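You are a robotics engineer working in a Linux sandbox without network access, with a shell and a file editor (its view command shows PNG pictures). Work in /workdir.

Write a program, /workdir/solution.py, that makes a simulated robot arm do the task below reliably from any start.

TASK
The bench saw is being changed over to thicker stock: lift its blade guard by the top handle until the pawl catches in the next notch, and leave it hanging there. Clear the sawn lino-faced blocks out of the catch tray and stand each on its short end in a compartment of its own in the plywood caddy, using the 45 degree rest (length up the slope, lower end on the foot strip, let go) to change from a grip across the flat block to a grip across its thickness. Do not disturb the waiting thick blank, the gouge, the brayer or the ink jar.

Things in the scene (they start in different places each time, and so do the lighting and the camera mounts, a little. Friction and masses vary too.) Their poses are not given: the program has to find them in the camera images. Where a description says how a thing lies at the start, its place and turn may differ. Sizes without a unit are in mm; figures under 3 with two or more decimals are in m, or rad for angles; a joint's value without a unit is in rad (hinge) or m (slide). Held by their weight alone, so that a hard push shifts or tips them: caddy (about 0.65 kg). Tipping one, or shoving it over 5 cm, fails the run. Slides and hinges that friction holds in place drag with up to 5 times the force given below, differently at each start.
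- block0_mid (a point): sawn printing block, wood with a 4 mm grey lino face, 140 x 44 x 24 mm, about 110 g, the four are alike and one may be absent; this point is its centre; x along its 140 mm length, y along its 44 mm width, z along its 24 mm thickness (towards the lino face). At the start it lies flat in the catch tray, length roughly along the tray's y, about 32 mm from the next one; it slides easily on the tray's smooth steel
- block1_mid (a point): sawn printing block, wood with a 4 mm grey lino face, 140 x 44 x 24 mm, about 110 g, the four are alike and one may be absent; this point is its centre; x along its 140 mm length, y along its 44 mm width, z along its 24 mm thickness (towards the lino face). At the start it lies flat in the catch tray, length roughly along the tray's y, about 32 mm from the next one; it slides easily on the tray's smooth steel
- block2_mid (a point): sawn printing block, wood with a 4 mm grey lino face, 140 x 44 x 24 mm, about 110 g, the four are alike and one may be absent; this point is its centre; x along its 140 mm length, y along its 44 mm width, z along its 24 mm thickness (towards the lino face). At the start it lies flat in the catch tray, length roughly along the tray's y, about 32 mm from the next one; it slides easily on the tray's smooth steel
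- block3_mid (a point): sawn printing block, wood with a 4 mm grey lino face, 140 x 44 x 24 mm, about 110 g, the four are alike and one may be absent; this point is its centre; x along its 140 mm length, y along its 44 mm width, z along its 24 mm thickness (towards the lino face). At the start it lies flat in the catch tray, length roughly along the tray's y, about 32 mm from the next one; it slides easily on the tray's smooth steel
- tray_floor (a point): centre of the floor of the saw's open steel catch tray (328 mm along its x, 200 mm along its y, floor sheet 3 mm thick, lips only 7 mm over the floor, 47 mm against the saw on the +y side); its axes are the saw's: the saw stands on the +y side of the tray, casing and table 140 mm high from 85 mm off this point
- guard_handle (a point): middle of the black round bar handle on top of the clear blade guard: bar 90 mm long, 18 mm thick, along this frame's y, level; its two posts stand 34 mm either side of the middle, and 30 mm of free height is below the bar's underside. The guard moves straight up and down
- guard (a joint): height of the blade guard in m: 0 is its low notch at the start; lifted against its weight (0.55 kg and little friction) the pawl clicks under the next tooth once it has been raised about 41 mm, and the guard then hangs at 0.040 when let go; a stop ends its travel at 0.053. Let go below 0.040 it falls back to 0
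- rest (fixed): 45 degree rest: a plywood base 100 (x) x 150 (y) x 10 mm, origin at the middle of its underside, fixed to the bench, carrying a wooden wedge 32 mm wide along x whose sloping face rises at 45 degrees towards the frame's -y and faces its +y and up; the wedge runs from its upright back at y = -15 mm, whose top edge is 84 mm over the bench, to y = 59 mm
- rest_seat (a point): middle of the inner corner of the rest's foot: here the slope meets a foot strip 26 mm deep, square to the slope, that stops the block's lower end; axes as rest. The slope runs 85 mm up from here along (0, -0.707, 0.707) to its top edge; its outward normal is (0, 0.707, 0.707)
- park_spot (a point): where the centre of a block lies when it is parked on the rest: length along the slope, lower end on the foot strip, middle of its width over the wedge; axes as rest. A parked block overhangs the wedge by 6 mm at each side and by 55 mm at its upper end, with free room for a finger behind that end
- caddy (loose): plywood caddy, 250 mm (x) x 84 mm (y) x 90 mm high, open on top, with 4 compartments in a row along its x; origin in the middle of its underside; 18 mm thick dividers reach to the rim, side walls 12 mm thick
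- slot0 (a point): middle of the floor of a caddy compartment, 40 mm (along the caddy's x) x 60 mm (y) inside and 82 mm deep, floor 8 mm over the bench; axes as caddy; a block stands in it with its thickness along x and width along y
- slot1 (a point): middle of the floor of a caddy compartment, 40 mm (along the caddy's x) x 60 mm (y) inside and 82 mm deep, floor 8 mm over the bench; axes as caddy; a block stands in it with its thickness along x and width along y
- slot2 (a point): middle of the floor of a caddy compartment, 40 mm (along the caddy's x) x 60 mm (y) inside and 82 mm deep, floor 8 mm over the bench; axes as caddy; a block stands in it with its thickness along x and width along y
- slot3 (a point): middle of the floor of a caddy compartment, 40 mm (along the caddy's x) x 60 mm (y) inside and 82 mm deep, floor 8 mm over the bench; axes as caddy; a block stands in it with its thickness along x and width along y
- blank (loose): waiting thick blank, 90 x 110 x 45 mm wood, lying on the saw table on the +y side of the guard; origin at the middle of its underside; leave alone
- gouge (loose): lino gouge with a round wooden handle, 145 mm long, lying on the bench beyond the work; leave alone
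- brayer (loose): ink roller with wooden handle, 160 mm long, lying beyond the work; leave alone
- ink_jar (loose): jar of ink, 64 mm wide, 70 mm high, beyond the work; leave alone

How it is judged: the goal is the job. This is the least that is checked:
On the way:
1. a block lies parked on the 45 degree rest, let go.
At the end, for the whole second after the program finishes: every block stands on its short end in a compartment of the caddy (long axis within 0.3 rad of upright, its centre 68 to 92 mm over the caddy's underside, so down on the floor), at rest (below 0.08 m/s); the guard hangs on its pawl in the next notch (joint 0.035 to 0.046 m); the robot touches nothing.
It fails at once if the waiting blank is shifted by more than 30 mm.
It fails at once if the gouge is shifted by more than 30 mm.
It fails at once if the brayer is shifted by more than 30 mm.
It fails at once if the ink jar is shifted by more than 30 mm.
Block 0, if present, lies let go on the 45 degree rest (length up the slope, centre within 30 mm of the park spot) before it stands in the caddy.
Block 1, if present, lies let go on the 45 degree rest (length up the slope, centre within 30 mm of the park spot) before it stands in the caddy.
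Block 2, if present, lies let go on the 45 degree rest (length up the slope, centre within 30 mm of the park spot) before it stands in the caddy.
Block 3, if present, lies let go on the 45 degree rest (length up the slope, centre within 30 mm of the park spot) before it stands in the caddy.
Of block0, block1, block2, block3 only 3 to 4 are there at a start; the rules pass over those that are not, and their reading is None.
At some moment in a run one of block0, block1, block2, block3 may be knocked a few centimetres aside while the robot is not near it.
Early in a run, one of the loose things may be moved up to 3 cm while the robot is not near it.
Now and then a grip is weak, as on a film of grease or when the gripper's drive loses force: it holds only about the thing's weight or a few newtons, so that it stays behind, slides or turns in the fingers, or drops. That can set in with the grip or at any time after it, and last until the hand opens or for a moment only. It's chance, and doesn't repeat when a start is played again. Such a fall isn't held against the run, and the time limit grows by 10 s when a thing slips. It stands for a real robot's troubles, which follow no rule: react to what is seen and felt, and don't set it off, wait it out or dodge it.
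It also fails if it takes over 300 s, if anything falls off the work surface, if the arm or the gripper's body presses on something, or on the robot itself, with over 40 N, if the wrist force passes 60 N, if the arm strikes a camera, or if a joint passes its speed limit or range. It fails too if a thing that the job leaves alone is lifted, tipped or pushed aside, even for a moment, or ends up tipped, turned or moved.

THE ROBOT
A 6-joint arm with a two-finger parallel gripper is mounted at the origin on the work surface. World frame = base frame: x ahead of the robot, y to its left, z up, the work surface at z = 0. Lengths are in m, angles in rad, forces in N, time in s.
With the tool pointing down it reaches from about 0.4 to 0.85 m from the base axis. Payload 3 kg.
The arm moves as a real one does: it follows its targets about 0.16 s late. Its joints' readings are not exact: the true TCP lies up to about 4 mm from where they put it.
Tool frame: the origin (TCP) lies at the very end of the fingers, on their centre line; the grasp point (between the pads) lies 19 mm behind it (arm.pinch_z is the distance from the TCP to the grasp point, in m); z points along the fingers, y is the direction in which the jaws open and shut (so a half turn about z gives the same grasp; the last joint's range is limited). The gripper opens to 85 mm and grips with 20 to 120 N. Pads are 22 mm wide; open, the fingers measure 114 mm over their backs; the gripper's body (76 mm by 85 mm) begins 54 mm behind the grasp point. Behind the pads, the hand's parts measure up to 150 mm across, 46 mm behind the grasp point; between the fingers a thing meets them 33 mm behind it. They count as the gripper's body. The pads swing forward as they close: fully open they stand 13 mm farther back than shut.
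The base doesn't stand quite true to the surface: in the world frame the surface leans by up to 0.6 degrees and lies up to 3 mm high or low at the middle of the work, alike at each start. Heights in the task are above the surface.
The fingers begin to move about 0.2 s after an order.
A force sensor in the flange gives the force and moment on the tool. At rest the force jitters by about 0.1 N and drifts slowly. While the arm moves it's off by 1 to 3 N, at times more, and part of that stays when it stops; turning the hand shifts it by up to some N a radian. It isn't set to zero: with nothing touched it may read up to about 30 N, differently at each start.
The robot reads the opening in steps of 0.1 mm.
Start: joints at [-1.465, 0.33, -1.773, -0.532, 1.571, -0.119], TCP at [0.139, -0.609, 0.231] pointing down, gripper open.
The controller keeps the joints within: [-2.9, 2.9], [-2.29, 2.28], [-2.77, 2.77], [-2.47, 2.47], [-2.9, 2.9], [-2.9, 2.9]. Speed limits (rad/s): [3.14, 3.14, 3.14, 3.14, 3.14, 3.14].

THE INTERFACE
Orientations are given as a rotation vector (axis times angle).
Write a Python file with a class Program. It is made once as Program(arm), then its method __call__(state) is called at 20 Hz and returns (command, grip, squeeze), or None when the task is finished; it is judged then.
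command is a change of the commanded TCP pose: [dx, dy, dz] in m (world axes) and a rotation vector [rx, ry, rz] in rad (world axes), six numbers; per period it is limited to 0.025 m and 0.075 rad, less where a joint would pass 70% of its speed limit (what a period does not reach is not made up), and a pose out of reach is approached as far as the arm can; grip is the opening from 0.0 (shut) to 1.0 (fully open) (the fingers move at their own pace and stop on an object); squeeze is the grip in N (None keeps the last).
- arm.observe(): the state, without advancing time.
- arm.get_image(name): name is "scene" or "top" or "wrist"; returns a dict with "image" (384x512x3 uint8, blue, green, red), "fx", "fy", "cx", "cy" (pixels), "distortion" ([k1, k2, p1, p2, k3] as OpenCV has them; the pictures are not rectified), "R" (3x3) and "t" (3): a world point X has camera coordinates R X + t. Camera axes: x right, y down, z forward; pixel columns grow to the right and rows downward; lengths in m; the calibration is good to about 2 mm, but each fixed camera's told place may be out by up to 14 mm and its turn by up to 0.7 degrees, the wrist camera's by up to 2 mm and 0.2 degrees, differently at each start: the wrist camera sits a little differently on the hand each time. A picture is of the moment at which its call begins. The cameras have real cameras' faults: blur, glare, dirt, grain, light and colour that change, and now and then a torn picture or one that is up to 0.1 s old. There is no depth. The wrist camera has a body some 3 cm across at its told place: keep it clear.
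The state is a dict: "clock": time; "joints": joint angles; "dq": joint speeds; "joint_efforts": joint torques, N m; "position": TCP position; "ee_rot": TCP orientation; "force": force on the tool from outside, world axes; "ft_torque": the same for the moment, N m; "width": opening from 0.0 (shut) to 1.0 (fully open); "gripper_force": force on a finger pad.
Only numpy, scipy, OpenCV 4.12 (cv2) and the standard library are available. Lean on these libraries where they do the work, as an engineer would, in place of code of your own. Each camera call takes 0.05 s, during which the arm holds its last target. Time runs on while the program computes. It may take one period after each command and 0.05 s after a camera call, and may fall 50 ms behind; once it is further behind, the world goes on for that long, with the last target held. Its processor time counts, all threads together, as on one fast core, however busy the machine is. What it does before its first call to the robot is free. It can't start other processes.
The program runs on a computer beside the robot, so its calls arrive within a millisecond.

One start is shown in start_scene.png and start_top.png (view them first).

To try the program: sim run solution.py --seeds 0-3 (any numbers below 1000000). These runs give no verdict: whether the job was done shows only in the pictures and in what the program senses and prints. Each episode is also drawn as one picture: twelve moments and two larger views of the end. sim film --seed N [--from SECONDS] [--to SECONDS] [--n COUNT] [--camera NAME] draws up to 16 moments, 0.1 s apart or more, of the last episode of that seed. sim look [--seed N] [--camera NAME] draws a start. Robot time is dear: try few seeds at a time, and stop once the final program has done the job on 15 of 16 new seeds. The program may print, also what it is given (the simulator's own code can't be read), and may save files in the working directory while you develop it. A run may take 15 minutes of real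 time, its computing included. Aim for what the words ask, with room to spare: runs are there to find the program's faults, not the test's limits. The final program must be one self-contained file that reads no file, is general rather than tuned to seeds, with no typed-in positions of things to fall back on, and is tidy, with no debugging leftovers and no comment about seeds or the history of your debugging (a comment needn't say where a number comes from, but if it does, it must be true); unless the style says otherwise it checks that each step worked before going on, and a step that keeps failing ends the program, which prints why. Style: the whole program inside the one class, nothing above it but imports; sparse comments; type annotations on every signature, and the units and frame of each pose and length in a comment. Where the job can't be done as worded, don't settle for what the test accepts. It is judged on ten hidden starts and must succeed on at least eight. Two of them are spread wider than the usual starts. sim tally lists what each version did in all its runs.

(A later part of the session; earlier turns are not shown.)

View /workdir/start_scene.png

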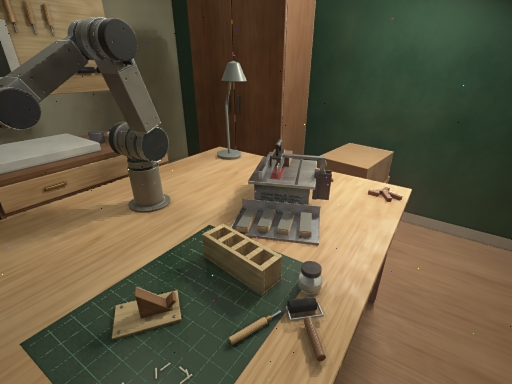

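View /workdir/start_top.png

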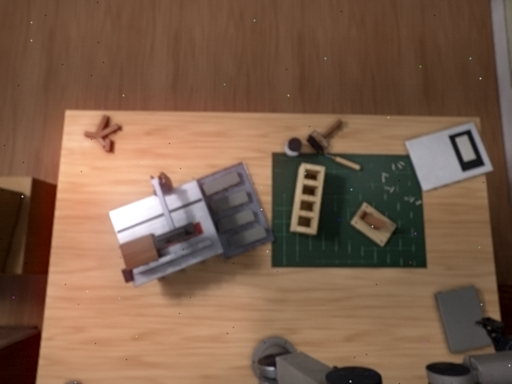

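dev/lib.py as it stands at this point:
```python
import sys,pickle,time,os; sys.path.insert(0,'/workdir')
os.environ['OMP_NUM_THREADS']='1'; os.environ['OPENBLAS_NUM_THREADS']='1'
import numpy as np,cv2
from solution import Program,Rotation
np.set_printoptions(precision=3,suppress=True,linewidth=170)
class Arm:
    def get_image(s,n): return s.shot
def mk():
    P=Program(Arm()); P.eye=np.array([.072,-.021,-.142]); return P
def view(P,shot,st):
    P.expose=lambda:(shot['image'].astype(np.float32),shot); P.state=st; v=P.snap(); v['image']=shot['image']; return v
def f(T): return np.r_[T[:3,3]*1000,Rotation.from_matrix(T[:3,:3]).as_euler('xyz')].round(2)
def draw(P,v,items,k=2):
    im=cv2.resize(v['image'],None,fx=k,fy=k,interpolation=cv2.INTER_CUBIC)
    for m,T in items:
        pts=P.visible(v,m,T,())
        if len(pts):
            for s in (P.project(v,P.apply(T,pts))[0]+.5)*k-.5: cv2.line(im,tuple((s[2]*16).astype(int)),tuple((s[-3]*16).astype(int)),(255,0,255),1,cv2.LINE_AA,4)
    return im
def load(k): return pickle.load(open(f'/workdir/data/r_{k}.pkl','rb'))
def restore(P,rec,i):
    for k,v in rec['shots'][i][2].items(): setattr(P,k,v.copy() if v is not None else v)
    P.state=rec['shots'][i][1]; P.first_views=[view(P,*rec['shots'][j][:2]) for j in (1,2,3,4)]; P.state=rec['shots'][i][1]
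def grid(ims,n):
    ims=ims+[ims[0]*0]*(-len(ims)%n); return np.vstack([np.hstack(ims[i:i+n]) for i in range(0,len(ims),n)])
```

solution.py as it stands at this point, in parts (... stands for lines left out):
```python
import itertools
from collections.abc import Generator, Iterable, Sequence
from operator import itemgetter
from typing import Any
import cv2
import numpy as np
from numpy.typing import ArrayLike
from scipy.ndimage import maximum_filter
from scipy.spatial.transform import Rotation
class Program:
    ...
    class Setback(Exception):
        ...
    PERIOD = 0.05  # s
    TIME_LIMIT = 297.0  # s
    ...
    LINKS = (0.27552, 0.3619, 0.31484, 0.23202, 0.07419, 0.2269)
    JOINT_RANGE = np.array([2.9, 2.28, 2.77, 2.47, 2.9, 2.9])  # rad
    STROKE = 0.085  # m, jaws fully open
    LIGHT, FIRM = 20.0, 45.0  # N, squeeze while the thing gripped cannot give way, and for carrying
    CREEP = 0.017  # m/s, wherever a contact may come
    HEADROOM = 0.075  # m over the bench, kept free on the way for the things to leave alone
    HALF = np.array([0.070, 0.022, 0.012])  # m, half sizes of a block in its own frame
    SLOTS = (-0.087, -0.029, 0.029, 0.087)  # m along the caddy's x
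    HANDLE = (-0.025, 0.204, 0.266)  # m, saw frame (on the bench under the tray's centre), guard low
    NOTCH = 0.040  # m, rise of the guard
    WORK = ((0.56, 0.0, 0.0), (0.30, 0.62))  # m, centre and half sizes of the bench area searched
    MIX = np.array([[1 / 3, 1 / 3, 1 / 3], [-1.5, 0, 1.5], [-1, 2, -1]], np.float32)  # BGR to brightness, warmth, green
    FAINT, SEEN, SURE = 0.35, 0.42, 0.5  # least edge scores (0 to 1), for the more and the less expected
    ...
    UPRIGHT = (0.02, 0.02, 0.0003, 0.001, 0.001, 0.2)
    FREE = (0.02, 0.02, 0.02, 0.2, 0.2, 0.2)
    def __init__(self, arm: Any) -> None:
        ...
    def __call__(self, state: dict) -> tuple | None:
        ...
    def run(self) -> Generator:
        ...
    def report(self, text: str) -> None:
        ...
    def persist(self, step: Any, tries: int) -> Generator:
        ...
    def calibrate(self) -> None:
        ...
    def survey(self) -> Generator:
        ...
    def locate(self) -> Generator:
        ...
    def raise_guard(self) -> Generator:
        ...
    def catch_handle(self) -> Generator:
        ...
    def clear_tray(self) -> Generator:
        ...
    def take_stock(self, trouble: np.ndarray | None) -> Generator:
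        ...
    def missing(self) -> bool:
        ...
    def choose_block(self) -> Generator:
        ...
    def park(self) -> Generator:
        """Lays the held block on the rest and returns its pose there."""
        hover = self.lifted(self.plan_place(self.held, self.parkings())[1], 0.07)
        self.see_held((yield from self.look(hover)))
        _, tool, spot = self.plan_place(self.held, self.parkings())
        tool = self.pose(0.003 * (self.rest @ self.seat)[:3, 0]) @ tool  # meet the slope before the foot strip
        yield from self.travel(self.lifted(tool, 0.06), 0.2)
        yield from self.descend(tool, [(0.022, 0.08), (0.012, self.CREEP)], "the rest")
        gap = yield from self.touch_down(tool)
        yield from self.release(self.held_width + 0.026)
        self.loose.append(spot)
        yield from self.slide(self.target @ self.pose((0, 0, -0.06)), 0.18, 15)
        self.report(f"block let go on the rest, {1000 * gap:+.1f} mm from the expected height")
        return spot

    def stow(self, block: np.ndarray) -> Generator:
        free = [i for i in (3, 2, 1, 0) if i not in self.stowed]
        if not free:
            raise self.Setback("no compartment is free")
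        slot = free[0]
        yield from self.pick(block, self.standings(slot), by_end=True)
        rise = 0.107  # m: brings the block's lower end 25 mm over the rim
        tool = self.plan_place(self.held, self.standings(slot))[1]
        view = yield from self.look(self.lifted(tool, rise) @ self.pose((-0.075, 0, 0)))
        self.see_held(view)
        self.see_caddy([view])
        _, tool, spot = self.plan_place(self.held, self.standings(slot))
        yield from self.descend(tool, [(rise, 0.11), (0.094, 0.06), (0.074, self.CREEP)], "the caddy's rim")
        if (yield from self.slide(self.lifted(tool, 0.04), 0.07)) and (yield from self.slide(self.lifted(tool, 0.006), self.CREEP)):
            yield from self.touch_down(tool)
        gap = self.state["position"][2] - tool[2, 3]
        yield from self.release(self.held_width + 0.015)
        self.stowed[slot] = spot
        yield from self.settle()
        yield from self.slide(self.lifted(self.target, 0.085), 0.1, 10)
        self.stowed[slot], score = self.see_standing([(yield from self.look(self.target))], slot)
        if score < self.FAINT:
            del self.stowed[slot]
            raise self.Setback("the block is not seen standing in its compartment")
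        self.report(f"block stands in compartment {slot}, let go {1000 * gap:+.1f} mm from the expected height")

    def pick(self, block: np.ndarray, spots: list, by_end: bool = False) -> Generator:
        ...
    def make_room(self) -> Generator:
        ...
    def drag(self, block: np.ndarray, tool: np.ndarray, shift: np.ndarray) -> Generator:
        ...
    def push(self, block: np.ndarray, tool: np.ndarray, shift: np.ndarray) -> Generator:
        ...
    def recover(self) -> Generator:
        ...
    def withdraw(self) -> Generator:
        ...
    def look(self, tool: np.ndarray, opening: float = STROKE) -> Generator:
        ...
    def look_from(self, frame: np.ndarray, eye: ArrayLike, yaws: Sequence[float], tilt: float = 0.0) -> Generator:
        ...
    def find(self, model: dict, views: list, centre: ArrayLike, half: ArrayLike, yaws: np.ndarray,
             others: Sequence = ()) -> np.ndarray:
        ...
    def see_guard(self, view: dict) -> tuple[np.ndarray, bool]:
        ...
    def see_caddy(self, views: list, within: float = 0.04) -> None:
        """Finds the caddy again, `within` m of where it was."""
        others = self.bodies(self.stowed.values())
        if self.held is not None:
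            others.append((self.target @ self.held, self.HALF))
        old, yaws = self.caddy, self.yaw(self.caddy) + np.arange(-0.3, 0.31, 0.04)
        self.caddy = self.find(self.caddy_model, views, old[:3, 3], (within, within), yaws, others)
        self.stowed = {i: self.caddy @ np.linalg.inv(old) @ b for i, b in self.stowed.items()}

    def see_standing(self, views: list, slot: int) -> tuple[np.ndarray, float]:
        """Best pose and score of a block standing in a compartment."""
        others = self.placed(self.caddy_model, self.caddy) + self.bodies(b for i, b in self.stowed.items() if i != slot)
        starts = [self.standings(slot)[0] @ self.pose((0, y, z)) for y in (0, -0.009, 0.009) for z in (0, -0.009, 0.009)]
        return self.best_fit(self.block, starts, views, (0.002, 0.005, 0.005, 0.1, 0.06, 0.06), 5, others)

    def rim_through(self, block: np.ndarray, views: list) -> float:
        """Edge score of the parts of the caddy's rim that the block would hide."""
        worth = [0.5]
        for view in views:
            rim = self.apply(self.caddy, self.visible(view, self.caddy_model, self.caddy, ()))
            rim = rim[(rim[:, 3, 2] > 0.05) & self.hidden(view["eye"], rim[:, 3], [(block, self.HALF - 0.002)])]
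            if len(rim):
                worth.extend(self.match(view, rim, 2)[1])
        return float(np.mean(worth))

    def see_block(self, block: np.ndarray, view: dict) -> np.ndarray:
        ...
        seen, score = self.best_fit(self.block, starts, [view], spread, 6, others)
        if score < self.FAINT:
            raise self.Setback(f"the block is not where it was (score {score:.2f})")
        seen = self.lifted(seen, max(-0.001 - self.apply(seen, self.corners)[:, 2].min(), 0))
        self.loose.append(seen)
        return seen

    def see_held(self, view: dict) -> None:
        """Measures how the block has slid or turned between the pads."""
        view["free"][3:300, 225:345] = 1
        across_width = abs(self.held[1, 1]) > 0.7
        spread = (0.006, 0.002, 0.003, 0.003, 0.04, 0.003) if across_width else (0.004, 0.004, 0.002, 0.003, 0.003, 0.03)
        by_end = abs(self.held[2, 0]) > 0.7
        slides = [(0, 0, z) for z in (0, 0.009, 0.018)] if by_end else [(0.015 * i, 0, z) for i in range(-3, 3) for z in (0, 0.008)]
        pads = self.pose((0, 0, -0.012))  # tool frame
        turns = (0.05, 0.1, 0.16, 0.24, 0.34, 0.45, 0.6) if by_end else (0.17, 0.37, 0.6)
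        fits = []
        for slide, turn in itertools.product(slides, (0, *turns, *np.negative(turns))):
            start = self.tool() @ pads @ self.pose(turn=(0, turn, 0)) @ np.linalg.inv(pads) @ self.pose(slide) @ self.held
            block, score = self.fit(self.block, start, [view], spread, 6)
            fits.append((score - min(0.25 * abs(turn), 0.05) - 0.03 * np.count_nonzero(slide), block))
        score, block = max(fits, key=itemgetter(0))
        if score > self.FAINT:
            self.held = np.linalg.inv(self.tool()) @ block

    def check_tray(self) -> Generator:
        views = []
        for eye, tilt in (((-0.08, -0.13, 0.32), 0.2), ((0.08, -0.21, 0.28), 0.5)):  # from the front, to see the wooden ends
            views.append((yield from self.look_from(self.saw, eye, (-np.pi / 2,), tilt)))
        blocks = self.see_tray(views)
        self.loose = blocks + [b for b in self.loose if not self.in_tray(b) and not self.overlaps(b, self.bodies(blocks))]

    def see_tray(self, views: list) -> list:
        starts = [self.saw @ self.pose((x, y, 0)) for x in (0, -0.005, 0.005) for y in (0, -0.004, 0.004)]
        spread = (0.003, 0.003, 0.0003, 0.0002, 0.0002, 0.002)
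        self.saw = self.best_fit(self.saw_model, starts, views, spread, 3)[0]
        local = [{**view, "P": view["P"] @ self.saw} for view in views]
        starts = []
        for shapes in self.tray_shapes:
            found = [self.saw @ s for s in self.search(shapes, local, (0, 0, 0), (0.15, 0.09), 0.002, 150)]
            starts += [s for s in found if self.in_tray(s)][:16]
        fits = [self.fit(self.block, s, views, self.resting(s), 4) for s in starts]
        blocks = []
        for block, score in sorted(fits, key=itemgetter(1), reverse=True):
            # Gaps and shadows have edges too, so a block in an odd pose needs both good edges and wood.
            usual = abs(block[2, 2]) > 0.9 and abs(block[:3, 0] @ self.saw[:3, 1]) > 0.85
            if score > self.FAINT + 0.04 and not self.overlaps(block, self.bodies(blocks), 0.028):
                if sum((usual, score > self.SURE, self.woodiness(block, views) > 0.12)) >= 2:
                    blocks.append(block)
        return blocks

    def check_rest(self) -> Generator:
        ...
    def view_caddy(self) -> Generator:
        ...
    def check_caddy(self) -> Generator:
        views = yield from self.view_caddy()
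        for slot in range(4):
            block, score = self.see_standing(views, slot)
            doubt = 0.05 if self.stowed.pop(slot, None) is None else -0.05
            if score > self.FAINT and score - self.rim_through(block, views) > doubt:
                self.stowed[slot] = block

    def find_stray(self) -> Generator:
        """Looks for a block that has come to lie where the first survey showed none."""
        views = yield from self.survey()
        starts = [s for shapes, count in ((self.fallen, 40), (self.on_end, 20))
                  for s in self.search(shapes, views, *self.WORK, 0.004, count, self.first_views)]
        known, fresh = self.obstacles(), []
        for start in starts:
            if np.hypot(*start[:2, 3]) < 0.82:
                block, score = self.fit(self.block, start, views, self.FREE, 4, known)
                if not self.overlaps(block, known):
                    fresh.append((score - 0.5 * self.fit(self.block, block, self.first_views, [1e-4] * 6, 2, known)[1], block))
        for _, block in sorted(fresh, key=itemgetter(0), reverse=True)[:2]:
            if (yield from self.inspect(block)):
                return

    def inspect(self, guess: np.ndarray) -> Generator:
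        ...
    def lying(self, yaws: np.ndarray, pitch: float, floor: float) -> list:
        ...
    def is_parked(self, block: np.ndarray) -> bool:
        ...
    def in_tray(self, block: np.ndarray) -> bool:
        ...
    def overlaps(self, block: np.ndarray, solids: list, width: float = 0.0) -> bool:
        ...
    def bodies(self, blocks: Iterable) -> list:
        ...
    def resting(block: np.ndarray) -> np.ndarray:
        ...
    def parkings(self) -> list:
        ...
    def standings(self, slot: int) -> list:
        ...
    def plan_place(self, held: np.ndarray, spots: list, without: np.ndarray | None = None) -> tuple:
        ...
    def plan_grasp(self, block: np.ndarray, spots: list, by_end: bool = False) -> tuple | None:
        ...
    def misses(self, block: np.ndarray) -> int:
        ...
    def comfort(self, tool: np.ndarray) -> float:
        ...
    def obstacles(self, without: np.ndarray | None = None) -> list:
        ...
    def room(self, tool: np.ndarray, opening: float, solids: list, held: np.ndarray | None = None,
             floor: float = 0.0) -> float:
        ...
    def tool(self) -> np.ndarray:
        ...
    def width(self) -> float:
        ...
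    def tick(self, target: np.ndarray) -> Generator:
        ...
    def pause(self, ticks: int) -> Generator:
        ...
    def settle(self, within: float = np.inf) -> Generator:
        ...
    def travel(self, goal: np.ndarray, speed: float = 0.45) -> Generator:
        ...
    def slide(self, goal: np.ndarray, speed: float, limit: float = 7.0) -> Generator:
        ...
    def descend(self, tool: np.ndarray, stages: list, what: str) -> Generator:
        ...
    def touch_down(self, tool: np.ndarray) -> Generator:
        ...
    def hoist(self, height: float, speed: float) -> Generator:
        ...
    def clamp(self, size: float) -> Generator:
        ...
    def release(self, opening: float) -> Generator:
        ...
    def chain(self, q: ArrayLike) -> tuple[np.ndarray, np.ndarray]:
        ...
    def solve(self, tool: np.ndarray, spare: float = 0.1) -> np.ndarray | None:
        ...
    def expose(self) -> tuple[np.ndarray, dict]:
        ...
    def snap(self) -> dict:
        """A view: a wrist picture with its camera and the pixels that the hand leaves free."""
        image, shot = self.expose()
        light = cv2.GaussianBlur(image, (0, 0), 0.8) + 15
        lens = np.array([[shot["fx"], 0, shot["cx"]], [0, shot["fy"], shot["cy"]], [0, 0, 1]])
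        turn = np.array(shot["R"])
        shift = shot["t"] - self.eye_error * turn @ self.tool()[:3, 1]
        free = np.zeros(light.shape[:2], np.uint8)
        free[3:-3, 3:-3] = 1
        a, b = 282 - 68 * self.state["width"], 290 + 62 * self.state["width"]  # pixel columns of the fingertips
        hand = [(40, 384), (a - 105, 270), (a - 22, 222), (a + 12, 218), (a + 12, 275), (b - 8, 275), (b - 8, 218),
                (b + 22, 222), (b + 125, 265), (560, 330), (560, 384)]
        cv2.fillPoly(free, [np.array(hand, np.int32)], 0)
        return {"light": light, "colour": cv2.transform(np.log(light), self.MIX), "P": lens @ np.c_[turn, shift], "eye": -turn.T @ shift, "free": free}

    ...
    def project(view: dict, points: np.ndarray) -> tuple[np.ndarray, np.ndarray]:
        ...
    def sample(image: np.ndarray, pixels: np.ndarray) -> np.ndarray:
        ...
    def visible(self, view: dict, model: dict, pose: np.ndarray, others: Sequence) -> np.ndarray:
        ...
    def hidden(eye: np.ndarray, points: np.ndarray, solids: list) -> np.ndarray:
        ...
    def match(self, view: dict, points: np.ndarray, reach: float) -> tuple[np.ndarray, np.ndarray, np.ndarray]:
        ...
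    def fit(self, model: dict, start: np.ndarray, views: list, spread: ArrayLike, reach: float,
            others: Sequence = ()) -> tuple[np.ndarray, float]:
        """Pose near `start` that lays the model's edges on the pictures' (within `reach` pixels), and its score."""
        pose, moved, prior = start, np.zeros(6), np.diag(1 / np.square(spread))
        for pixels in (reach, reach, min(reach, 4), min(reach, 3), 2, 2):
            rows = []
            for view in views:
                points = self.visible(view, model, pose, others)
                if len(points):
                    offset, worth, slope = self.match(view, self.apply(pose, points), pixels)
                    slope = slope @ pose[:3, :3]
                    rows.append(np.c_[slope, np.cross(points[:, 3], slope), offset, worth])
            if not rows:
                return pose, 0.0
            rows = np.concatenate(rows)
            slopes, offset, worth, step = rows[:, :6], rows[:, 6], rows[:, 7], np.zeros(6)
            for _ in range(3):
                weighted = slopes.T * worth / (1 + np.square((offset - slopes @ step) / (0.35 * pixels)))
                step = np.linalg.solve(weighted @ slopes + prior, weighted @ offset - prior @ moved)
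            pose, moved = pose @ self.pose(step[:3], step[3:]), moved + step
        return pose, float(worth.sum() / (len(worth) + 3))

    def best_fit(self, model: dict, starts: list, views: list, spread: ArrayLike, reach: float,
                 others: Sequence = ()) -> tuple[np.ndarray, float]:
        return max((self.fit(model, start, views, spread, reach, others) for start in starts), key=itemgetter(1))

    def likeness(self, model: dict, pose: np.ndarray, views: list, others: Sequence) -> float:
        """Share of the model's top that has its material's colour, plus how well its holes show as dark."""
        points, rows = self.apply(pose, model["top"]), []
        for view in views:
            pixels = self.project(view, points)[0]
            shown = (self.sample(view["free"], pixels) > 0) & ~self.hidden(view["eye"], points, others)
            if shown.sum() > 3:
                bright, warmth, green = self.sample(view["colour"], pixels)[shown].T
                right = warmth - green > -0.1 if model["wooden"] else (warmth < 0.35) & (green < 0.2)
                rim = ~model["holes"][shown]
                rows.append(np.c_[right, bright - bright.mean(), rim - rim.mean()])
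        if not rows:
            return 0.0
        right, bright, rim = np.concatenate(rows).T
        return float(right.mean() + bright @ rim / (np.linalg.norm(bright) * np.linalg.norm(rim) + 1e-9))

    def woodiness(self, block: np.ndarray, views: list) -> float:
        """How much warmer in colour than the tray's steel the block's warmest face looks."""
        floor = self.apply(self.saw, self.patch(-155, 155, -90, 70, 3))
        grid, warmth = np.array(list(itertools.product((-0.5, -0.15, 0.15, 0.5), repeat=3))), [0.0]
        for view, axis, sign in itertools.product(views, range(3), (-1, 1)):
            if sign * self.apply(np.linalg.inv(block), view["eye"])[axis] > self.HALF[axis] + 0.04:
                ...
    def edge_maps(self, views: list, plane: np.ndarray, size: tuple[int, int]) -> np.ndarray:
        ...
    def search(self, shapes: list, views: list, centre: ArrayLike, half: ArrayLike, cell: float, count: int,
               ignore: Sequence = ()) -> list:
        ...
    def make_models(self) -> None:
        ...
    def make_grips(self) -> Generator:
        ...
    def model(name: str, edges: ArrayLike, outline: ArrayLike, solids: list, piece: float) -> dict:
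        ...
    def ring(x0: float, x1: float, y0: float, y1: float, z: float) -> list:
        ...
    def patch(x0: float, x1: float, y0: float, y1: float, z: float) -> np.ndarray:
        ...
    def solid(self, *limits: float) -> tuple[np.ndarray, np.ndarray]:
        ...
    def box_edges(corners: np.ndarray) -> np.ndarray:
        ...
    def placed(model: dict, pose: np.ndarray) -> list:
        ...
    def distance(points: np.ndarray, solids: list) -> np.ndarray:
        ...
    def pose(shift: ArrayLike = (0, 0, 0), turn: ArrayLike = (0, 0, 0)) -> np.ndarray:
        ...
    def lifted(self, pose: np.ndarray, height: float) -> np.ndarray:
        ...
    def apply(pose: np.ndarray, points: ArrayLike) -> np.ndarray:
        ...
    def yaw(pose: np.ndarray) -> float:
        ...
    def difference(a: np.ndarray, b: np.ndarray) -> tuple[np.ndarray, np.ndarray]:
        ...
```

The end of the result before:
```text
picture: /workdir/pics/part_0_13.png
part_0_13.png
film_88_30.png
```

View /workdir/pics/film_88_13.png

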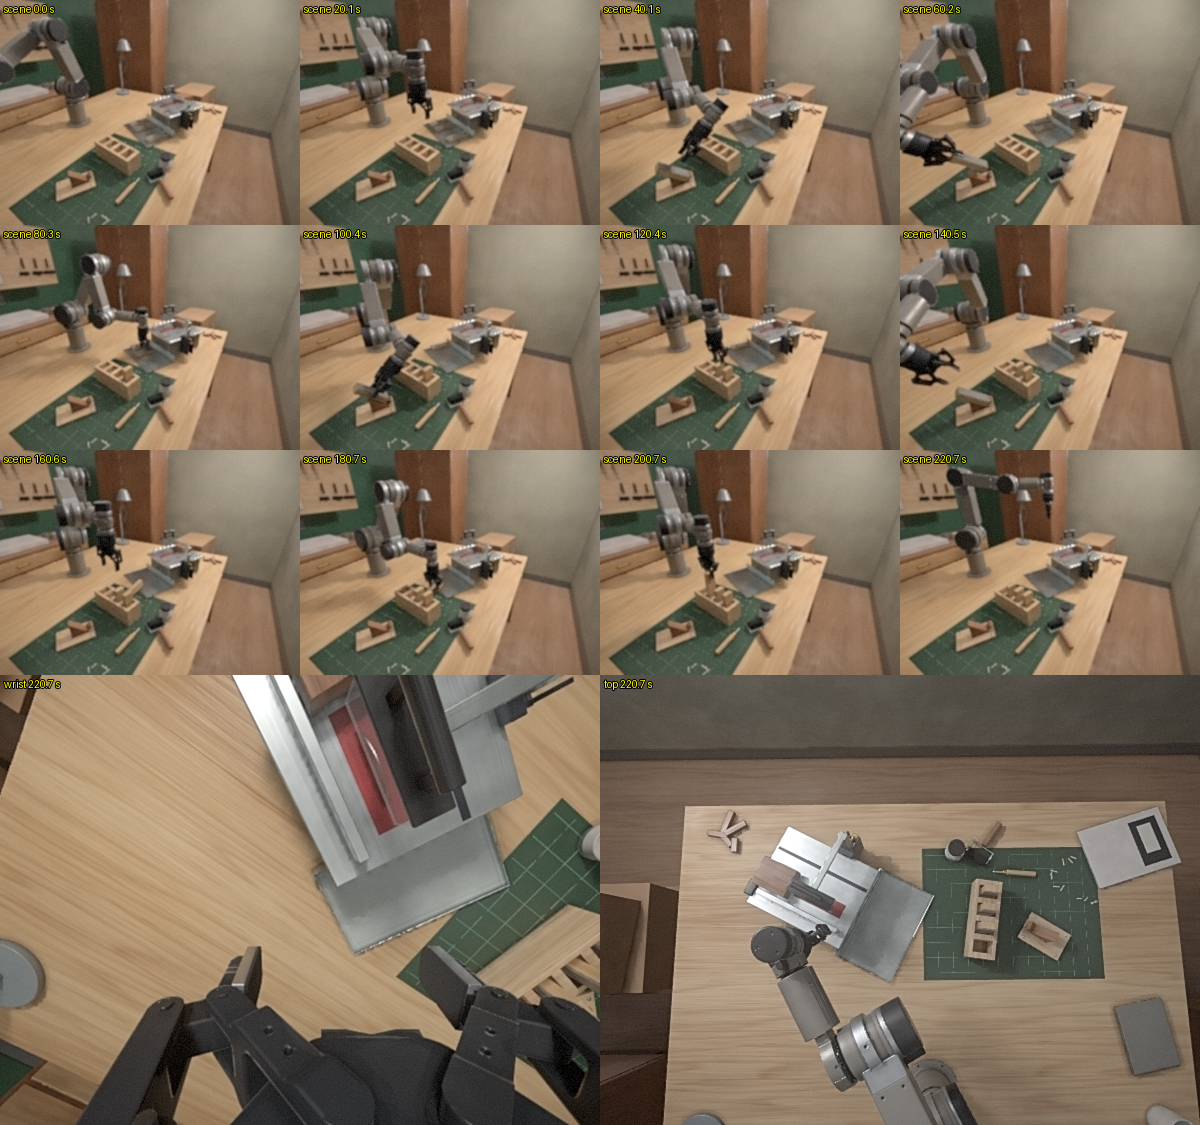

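```bash
cd /workdir && sim film --seed 13 --from 144 --to 155 --n 16 --camera wrist; ls -t pics | head -1
```

View /workdir/pics/part_0_13.png

```text
picture: /workdir/pics/part_1_13.png
part_1_13.png
```

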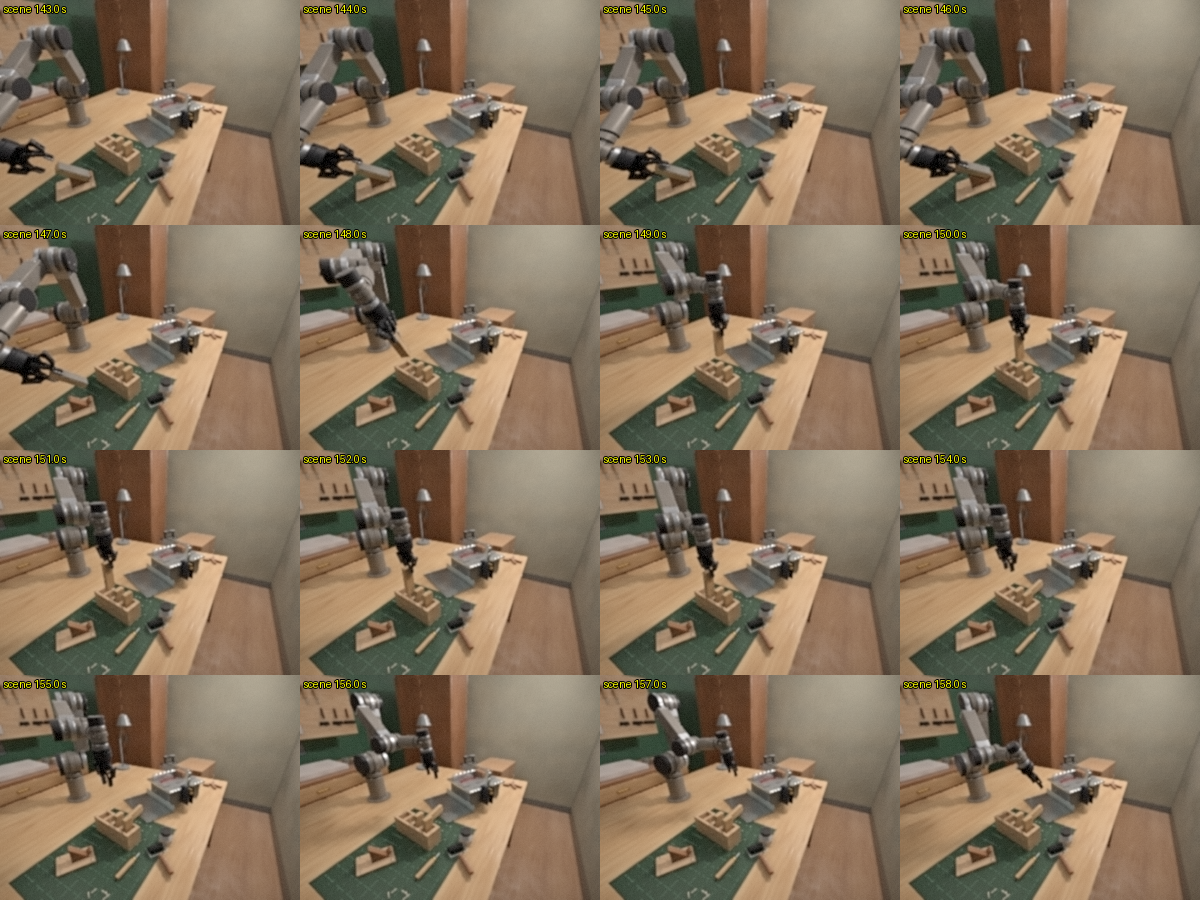

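View /workdir/pics/part_1_13.png

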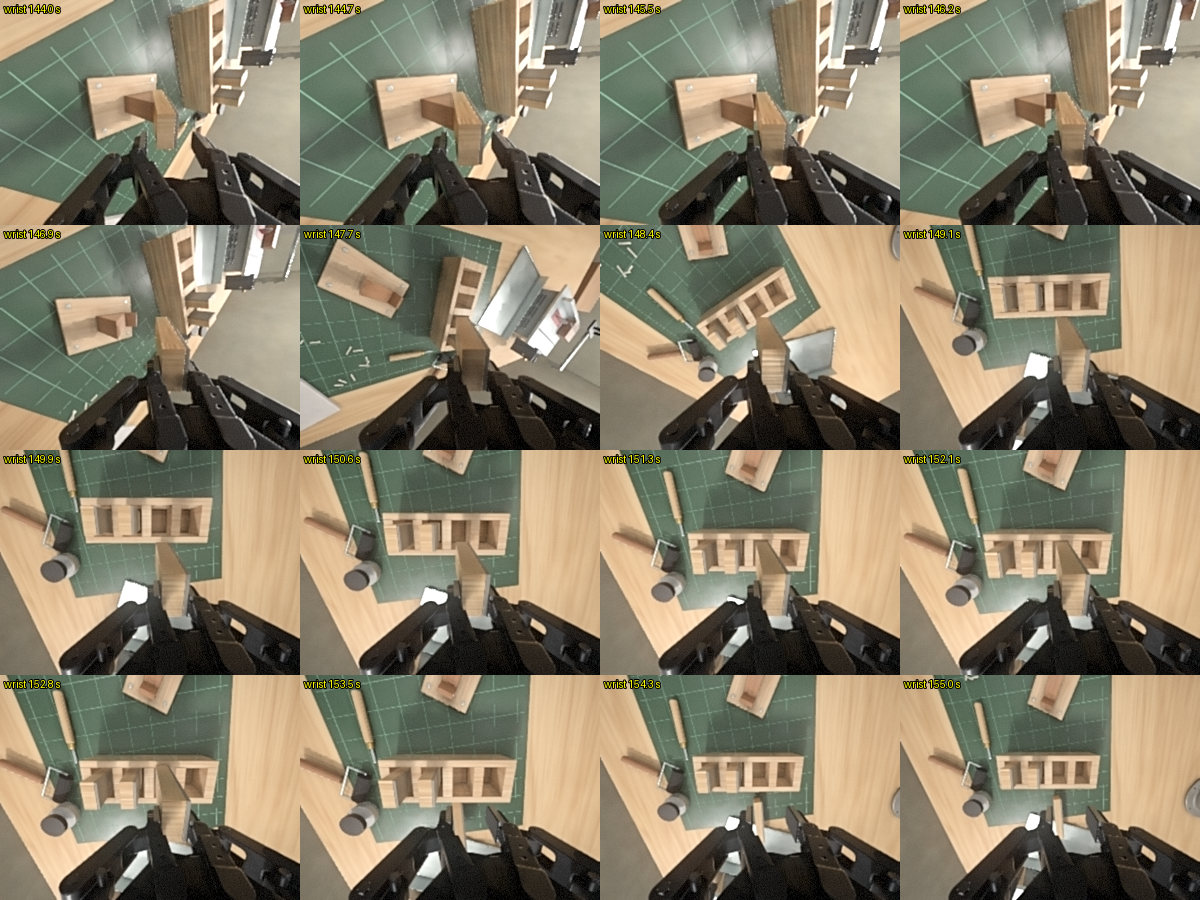

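```bash
cd /workdir && cat > dev/held.py <<'E'
from lib import *
P=mk(); ims=[]
for k in sys.argv[1:]:
    rec=load(k)
    for ids in dict.fromkeys(tuple(x[2]) for x in rec['fits'] if x[0]=='see_held'):
        i=ids[-1]; restore(P,rec,i); v=view(P,*rec['shots'][i][:2]); old=P.held.copy()
        F=[x for x in rec['fits'] if tuple(x[2])==ids and x[0]=='see_held']
        P.see_held(v); d=P.held@np.linalg.inv(old); 
        print(k,ids,'%.0f'%P.state['clock'],'end ' if abs(old[2,0])>.7 else 'side','nom %.2f best %.2f'%(F[0 if abs(old[2,0])>.7 else 42][5],max(x[5] for x in F)),((P.held-old)[:3,3]*1000).round(1),Rotation.from_matrix(d[:3,:3]).as_rotvec().round(2))
        im=draw(P,v,[(P.block,P.tool()@P.held)])[130:600,420:740]; cv2.putText(im,f'{k[:5]} {i}',(5,20),0,.6,(0,255,255),2); ims.append(im)
cv2.imwrite('m.png',grid(ims[:18],6))
E
python3 dev/held.py 003495df 002017c9 005e2b84 006277d2 0038ed21
```

View /workdir/m.png

```text
003495df (12,) 34 side nom 0.55 best 0.56 [-1.  -0.9 -0.7] [ 0.   -0.01  0.  ]
003495df (14,) 48 end  nom 0.58 best 0.58 [-0.4 -0.  -0.7] [ 0. -0. -0.]
003495df (19,) 68 side nom 0.44 best 0.52 [-0.7 -0.8  0.2] [ 0.  -0.6 -0. ]
003495df (21,) 85 end  nom 0.61 best 0.61 [0.2 0.4 0.2] [ 0.  0. -0.]
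003495df (26,) 107 side nom 0.61 best 0.61 [-0.2 -0.7 -0.4] [ 0.   -0.01 -0.  ]
003495df (28,) 121 end  nom 0.61 best 0.61 [-1.   0.2  0.5] [ 0. -0. -0.]
003495df (33,) 142 side nom 0.59 best 0.59 [-1.6 -0.3  1.7] [ 0.   -0.01 -0.  ]
003495df (35,) 156 end  nom 0.62 best 0.62 [-0.9  0.3  0.8] [ 0. -0.  0.]
002017c9 (12,) 41 side nom 0.73 best 0.74 [-0.3  0.5  4.2] [-0.   -0.01  0.  ]
002017c9 (14,) 57 end  nom 0.68 best 0.68 [ 1.2 -0.4 -0.8] [0. 0. 0.]
002017c9 (19,) 81 side nom 0.31 best 0.60 [-8.5 -0.8  5.2] [ 0.  -0.6  0. ]
002017c9 (21,) 98 end  nom 0.66 best 0.68 [ 0.8 -0.4 -1.1] [0. 0. 0.]
002017c9 (26,) 121 side nom 0.71 best 0.71 [-2.1  0.3  3.7] [ 0.   -0.02  0.  ]
002017c9 (28,) 137 end  nom 0.67 best 0.67 [0.5 0.9 0.8] [-0.    0.01  0.  ]
005e2b84 (12,) 41 side nom 0.62 best 0.65 [-2.5  0.6  3.6] [-0.   -0.02  0.  ]
005e2b84 (14,) 56 end  nom 0.68 best 0.68 [ 1.   0.2 -1.6] [ 0.  0. -0.]
005e2b84 (19,) 80 side nom 0.59 best 0.64 [-1.3  0.5  3.8] [ 0.    0.02 -0.  ]
005e2b84 (21,) 96 end  nom 0.71 best 0.71 [ 1.   0.7 -0.8] [ 0.  0. -0.]
005e2b84 (26,) 118 side nom 0.56 best 0.59 [-2.7  0.2  3.9] [-0.    0.01  0.  ]
005e2b84 (28,) 133 end  nom 0.67 best 0.67 [ 0.8  0.6 -0.9] [ 0.    0.01 -0.  ]
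005e2b84 (33,) 157 side nom 0.66 best 0.66 [-1.5  0.4  3.4] [-0.   -0.02  0.  ]
005e2b84 (35,) 172 end  nom 0.68 best 0.68 [ 1.   0.9 -1.1] [ 0.    0.01 -0.  ]
006277d2 (10,) 29 side nom 0.68 best 0.68 [-1.3  1.1  4.8] [-0.   -0.01  0.  ]
006277d2 (12,) 43 end  nom 0.67 best 0.68 [0.6 0.2 0.1] [-0.    0.01 -0.  ]
006277d2 (17,) 63 side nom 0.64 best 0.71 [-1.4  1.1  5.5] [-0.   -0.02  0.  ]
006277d2 (19,) 78 end  nom 0.68 best 0.68 [0.5 0.5 0.8] [-0.    0.01  0.  ]
006277d2 (29,) 114 side nom 0.70 best 0.73 [0.2 0.7 3.7] [-0.   -0.01  0.  ]
006277d2 (31,) 129 end  nom 0.70 best 0.70 [0.5 0.5 0.7] [-0.    0.01 -0.  ]
006277d2 (36,) 149 side nom 0.63 best 0.70 [-1.2  0.6  4.8] [-0.   -0.01  0.  ]
006277d2 (38,) 164 end  nom 0.68 best 0.69 [0.5 0.5 0.8] [-0.    0.01 -0.  ]
0038ed21 (10,) 30 side nom 0.64 best 0.70 [0.7 0.7 5.6] [ 0.   -0.01  0.  ]
0038ed21 (12,) 45 end  nom 0.66 best 0.66 [ 2.7  0.  -3.3] [0.   0.03 0.  ]
0038ed21 (17,) 65 side nom 0.64 best 0.68 [-0.   1.2  5. ] [-0. -0.  0.]
0038ed21 (19,) 80 end  nom 0.65 best 0.65 [ 3.8  0.2 -3.5] [0.   0.05 0.  ]
0038ed21 (28,) 123 side nom 0.62 best 0.71 [-0.9  1.1  4.4] [-0.   -0.01  0.  ]
0038ed21 (30,) 139 end  nom 0.53 best 0.66 [ 6.2  0.2 -3.8] [0.   0.08 0.  ]
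0038ed21 (35,) 159 side nom 0.63 best 0.69 [0.3 0.9 4.9] [ 0.   -0.01  0.  ]
0038ed21 (37,) 174 end  nom 0.51 best 0.66 [ 4.6  0.2 -3.7] [0.   0.06 0.  ]
```

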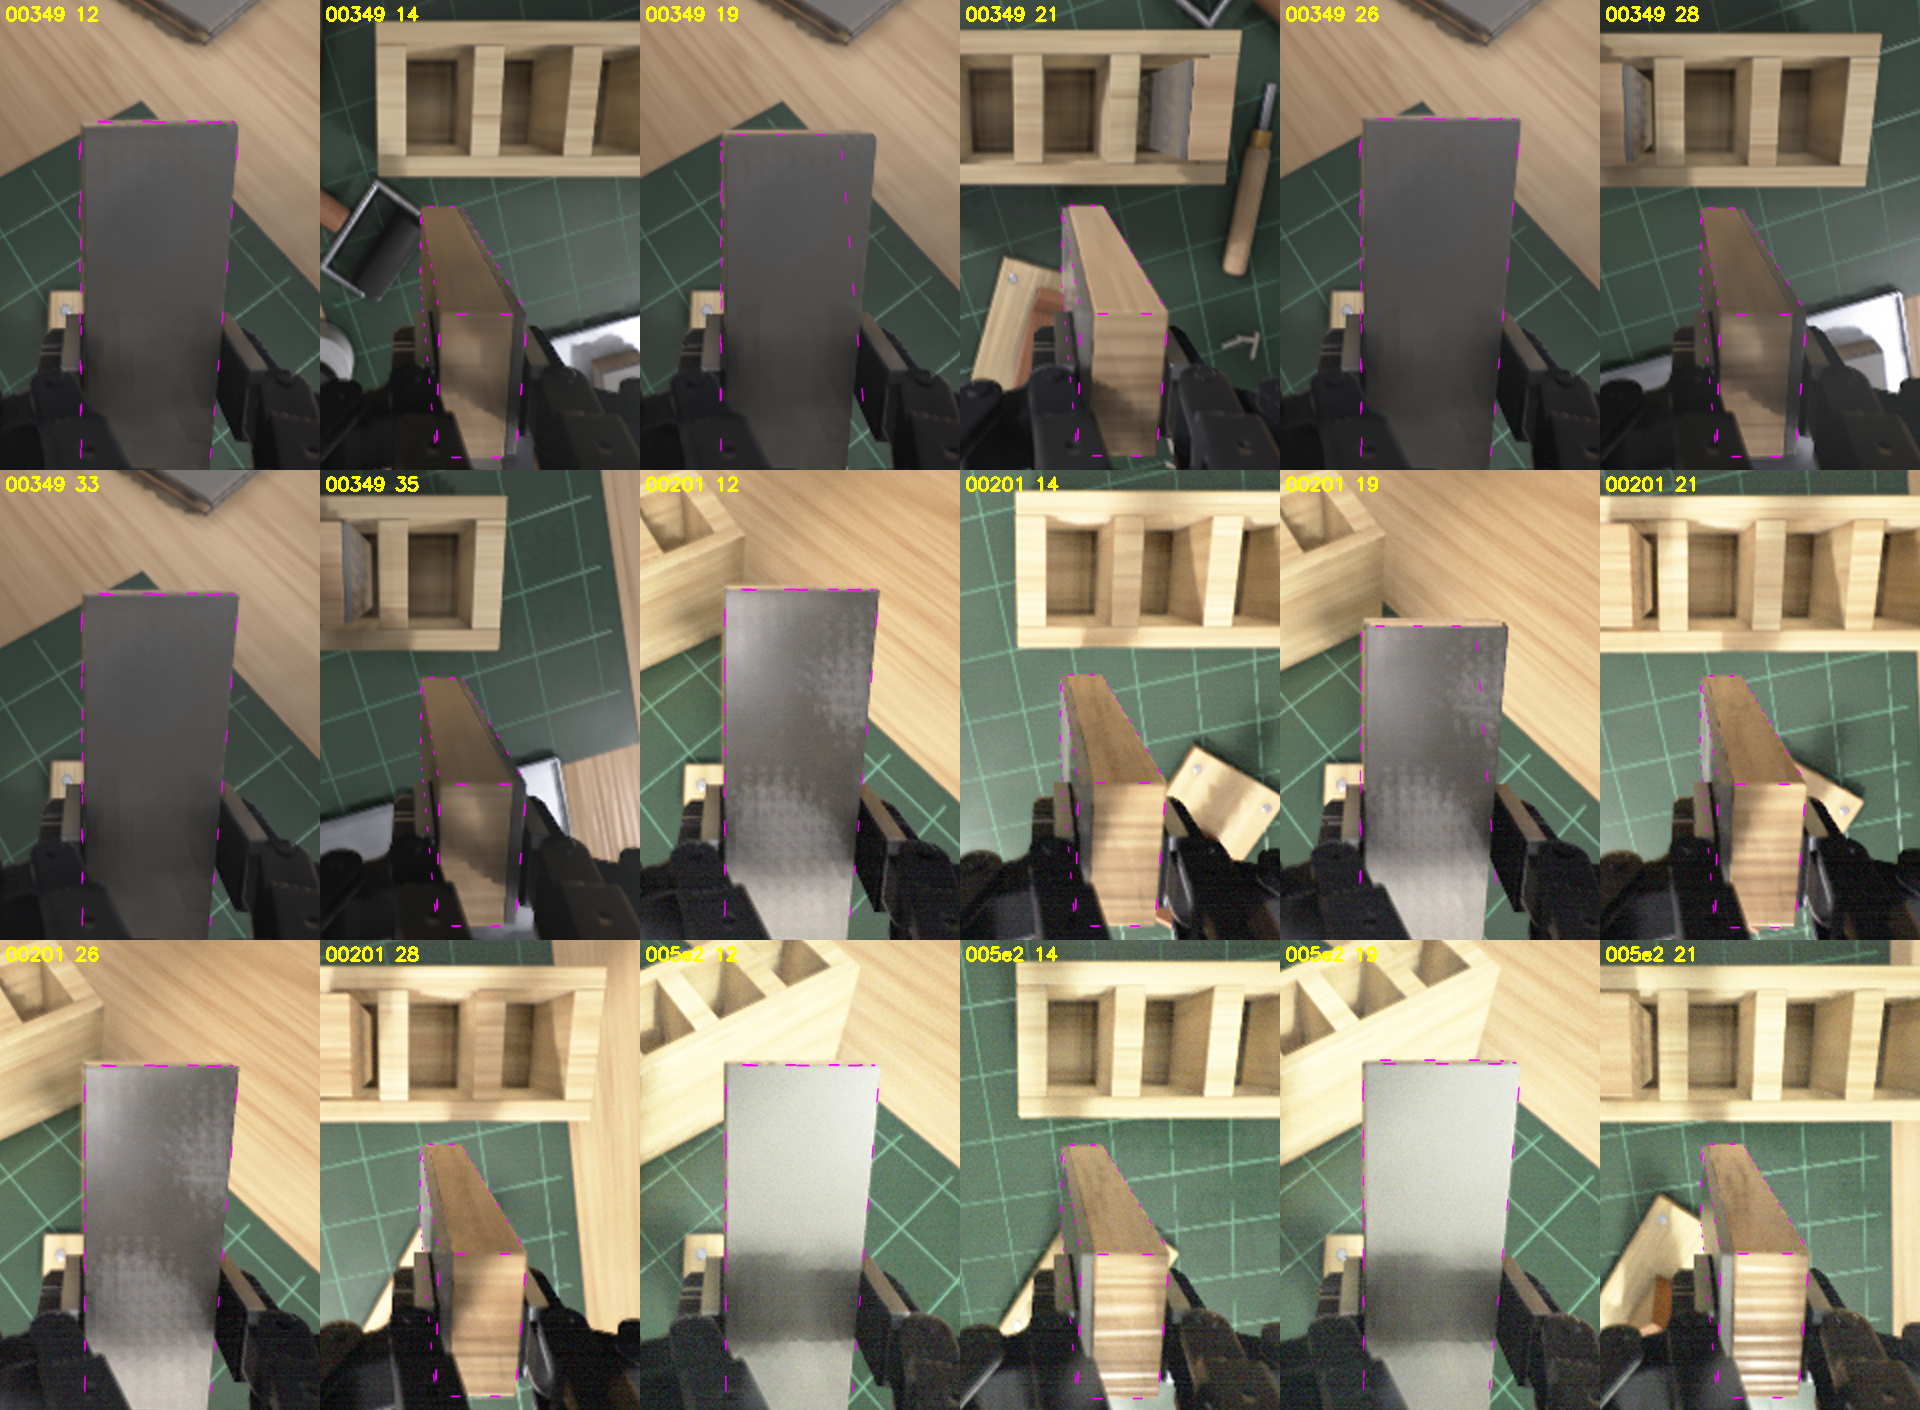

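```bash
cd /workdir && python3 - <<'E'
s=open('solution.py').read()
old=s[s.index("    def see_held("):s.index("    def check_tray")]
new='''    def see_held(self, views: list) -> None:
        """Measures how the block has slid or turned between the pads."""
        views = [self.reframed(view, view["tool"]) for view in views]
        for view in views:
            view["free"] = cv2.rectangle(view["free"].copy(), (225, 3), (345, 300), 1, -1)  # between the fingers
        if abs(self.held[2, 0]) > 0.7:  # held by its end
            slides, turns = [(0, 0, z) for z in (0, 0.009, 0.018)], (0.05, 0.1, 0.16, 0.24, 0.34, 0.45, 0.6)
        else:
            slides, turns = [(0.005 * i, 0, 0.003) for i in range(-9, 7)], (0.17, 0.37, 0.6)
        across_width = abs(self.held[1, 1]) > 0.7
        spread = (0.006, 0.002, 0.004, 0.003, 0.04, 0.003) if across_width else (0.004, 0.004, 0.002, 0.003, 0.003, 0.03)
        pads, fits = self.pose((0, 0, -0.012)), []
        for slide, turn in itertools.product(slides, (0, *turns, *np.negative(turns))):
            start = pads @ self.pose(turn=(0, turn, 0)) @ np.linalg.inv(pads) @ self.pose(slide) @ self.held
            block, score = self.fit(self.block, start, views, spread, 8)
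            fits.append((score - min(0.25 * abs(turn), 0.05) - min(2 * np.linalg.norm(slide), 0.03), block))
        score, block = max(fits, key=itemgetter(0))
        if score > self.FAINT:
            self.held = block

'''
s=s.replace(old,new)
s=s.replace('''local = [{**view, "P": view["P"] @ self.saw} for view in views]''','''local = [self.reframed(view, self.saw) for view in views]''')
s=s.replace('''        return {"light": light, "colour": cv2.transform(np.log(light), self.MIX), "P": lens @ np.c_[turn, shift], "eye": -turn.T @ shift, "free": free}
''','''        return {"light": light, "colour": cv2.transform(np.log(light), self.MIX), "free": free,
                "P": lens @ np.c_[turn, shift], "eye": -turn.T @ shift, "tool": self.tool()}

    def reframed(self, view: dict, frame: np.ndarray) -> dict:
        """The same view for points given in `frame`."""
        return {**view, "P": view["P"] @ frame, "eye": self.apply(np.linalg.inv(frame), view["eye"])}
''')
s=s.replace("self.see_held((yield from self.look(hover)))","self.see_held([(yield from self.look(hover))])")
old=s[s.index("        rise = 0.107"):s.index("    def pick(")]
new='''        for _ in range(3):
            gap = yield from self.insert(slot)
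            if gap < 0.025:
                break
            self.report(f"the block was stopped {1000 * gap:.0f} mm short in compartment {slot}")
            yield from self.slide(self.lifted(self.target, 0.115 - gap), 0.07, 25)
        else:
            raise self.Setback("the block does not go into its compartment")
        yield from self.release(self.held_width + 0.015)
        yield from self.settle()
        yield from self.slide(self.lifted(self.target, 0.085), 0.1, 10)
        self.check_slot([(yield from self.look(self.target))], slot, expected=True)
        if slot not in self.stowed:
            raise self.Setback("the block is not seen standing in its compartment")
        self.report(f"block stands in compartment {slot}, let go {1000 * gap:+.1f} mm from the expected height")

    def insert(self, slot: int) -> Generator:
        """Lowers the held block into a compartment until it meets something; returns the way (m) left."""
        rise = 0.107  # m: brings the block's lower end 25 mm over the rim
        above, views = self.lifted(self.plan_place(self.held, self.standings(slot))[1], rise), []
        for aside in (0.11, 0.075):  # m: two backgrounds, so that their edges are not taken for the block's
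            views.append((yield from self.look(above @ self.pose((-aside, 0, 0)))))
        self.see_held(views)
        self.see_caddy(views)
        tool = self.plan_place(self.held, self.standings(slot))[1]
        yield from self.descend(tool, [(rise, 0.11)], "the caddy")
        for height, speed in ((0.094, 0.06), (0.074, self.CREEP), (0.04, 0.06), (0.006, self.CREEP)):
            if not (yield from self.slide(self.lifted(tool, height), speed)):
                return self.state["position"][2] - tool[2, 3]
        return (yield from self.touch_down(tool))

'''
s=s.replace(old,new)
old=s[s.index("        for slot in range(4):\n            block, score = self.see_standing"):s.index("    def find_stray")]
new='''        for slot in range(4):
            self.check_slot(views, slot, expected=slot in self.stowed)

'''
s=s.replace(old,new)
old=s[s.index("    def see_standing("):s.index("    def rim_through")]
new='''    def check_slot(self, views: list, slot: int, expected: bool) -> None:
        """Notes whether a block stands in the compartment."""
        self.stowed.pop(slot, None)
        others = self.placed(self.caddy_model, self.caddy) + self.bodies(self.stowed.values())
        starts = [self.standings(slot)[0] @ self.pose((0, y, z)) for y in (0, -0.009, 0.009) for z in (0, -0.009, 0.009)]
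        block, score = self.best_fit(self.block, starts, views, (0.002, 0.005, 0.005, 0.1, 0.06, 0.06), 5, others)
        if score > self.FAINT and score - self.rim_through(block, views) > (-0.05 if expected else 0.05):
            self.stowed[slot] = block

'''
s=s.replace(old,new)
s=s.replace('''        others = self.bodies(self.stowed.values())
        if self.held is not None:
            others.append((self.target @ self.held, self.HALF))
''','''        others = self.bodies(self.stowed.values())
        if self.held is not None:
            others += self.bodies(view["tool"] @ self.held for view in views)
''')
open('solution.py','w').write(s)
E
cat > dev/held.py <<'E'
from lib import *
from multiprocessing import Pool
def one(k):
    P=mk(); rec=load(k); rng=np.random.default_rng(1); out=[]; ims=[]
    for ids in dict.fromkeys(tuple(x[2]) for x in rec['fits'] if x[0]=='see_held'):
        i=ids[-1]; restore(P,rec,i); V=[view(P,*rec['shots'][j][:2]) for j in ids]; old=P.held.copy(); end=abs(old[2,0])>.7
        t=time.process_time(); P.see_held(V); t=time.process_time()-t; true=P.held.copy(); d=true@np.linalg.inv(old); errs=[]
        for n in range(int(os.environ.get('N',0))):
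            pads=P.pose((0,0,-.012)); a=rng.uniform(-.5,.5)*(n%2); sl=(0,0,-rng.uniform(0,.015)) if end else (rng.uniform(-.03,.03),0,-rng.uniform(0,.008))
            P.held=P.pose(sl)@pads@P.pose(turn=(0,a,0))@np.linalg.inv(pads)@true; P.see_held(V)
            errs.append(round(1000*np.abs(P.apply(P.held,P.corners)-P.apply(true,P.corners)).max()))
        out.append(f"{k} {ids} {'end ' if end else 'side'} {t:.1f}s {((true-old)[:3,3]*1000).round(1)} {Rotation.from_matrix(d[:3,:3]).as_rotvec()[1]:.2f} {errs}")
        im=draw(P,V[-1],[(P.block,V[-1]['tool']@true)])[130:600,420:740]; cv2.putText(im,f'{k[:5]} {i}',(5,20),0,.6,(0,255,255),2); ims.append(im)
    return out,ims
R=Pool(4).map(one,sys.argv[1:])
for o,_ in R: print('\n'.join(o))
cv2.imwrite('m.png',grid(sum((i for _,i in R),[])[:18],6))
E
N=6 python3 dev/held.py 003495df 002017c9 005e2b84 0038ed21
```

```text
003495df (12,) side 0.6s [-1.2 -0.8 -0. ] 0.00 [1, 3, 1, 4, 0, 3]
003495df (14,) end  0.3s [-0.4 -0.  -0.6] -0.00 [1, 0, 1, 0, 1, 0]
003495df (19,) side 0.8s [-4.6 -0.5  1.7] -0.03 [2, 4, 1, 4, 2, 2]
003495df (21,) end  0.3s [0.2 0.4 0.2] 0.00 [0, 0, 0, 0, 0, 1]
003495df (26,) side 0.6s [-0.2 -0.6 -0. ] -0.01 [1, 1, 1, 1, 1, 2]
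003495df (28,) end  0.3s [-1.   0.2  0.5] -0.00 [0, 0, 0, 0, 0, 0]
003495df (33,) side 0.8s [-1.6 -0.2  2.1] -0.01 [0, 2, 0, 1, 1, 0]
003495df (35,) end  0.3s [-0.9  0.3  0.8] -0.00 [0, 0, 0, 0, 0, 0]
002017c9 (12,) side 0.8s [-0.3  0.6  5. ] -0.01 [0, 1, 0, 2, 0, 1]
002017c9 (14,) end  0.3s [ 1.3 -0.4 -0.8] 0.00 [0, 0, 0, 0, 0, 0]
002017c9 (19,) side 0.7s [-11.3  -0.6   4.3] -0.08 [1, 1, 1, 43, 2, 2]
002017c9 (21,) end  0.3s [ 0.9 -0.5 -1.1] 0.00 [0, 0, 0, 0, 1, 1]
002017c9 (26,) side 0.6s [-2.1  0.4  4.5] -0.02 [0, 1, 0, 1, 0, 42]
002017c9 (28,) end  0.3s [0.5 0.9 0.8] 0.01 [0, 0, 0, 0, 0, 2]
005e2b84 (12,) side 0.7s [-2.5  0.7  4.8] -0.01 [1, 2, 1, 3, 1, 2]
005e2b84 (14,) end  0.3s [ 1.   0.2 -1.6] 0.00 [0, 0, 0, 0, 0, 0]
005e2b84 (19,) side 0.8s [-1.9  0.1  1.3] -0.02 [1, 1, 0, 2, 1, 1]
005e2b84 (21,) end  0.3s [ 1.   0.7 -0.9] 0.00 [0, 0, 0, 0, 0, 1]
005e2b84 (26,) side 0.6s [-3.4  0.4  4.1] -0.02 [1, 1, 2, 3, 1, 43]
005e2b84 (28,) end  0.3s [ 0.8  0.6 -0.9] 0.01 [0, 0, 0, 0, 0, 0]
005e2b84 (33,) side 0.6s [-1.6  0.4  4.4] -0.01 [0, 2, 0, 1, 1, 0]
005e2b84 (35,) end  0.3s [ 1.   0.9 -1.1] 0.01 [0, 0, 0, 0, 0, 0]
0038ed21 (10,) side 0.9s [ 0.7 -0.5  1.8] -0.01 [0, 1, 1, 39, 0, 1]
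0038ed21 (12,) end  0.3s [ 2.7  0.1 -3.3] 0.03 [1, 0, 0, 0, 0, 0]
0038ed21 (17,) side 0.8s [ 0.  -0.2  0.7] -0.00 [1, 2, 0, 2, 1, 1]
0038ed21 (19,) end  0.3s [ 3.8  0.2 -3.5] 0.05 [0, 0, 0, 0, 0, 1]
0038ed21 (28,) side 0.7s [-0.8 -0.3 -0. ] -0.01 [1, 0, 1, 2, 1, 2]
0038ed21 (30,) end  0.3s [ 5.7  0.2 -3.8] 0.08 [4, 1, 1, 1, 1, 2]
0038ed21 (35,) side 0.8s [0.4 0.1 2.2] -0.01 [1, 3, 1, 1, 2, 1]
0038ed21 (37,) end  0.4s [ 4.6  0.2 -3.7] 0.06 [0, 0, 0, 0, 1, 0]
```

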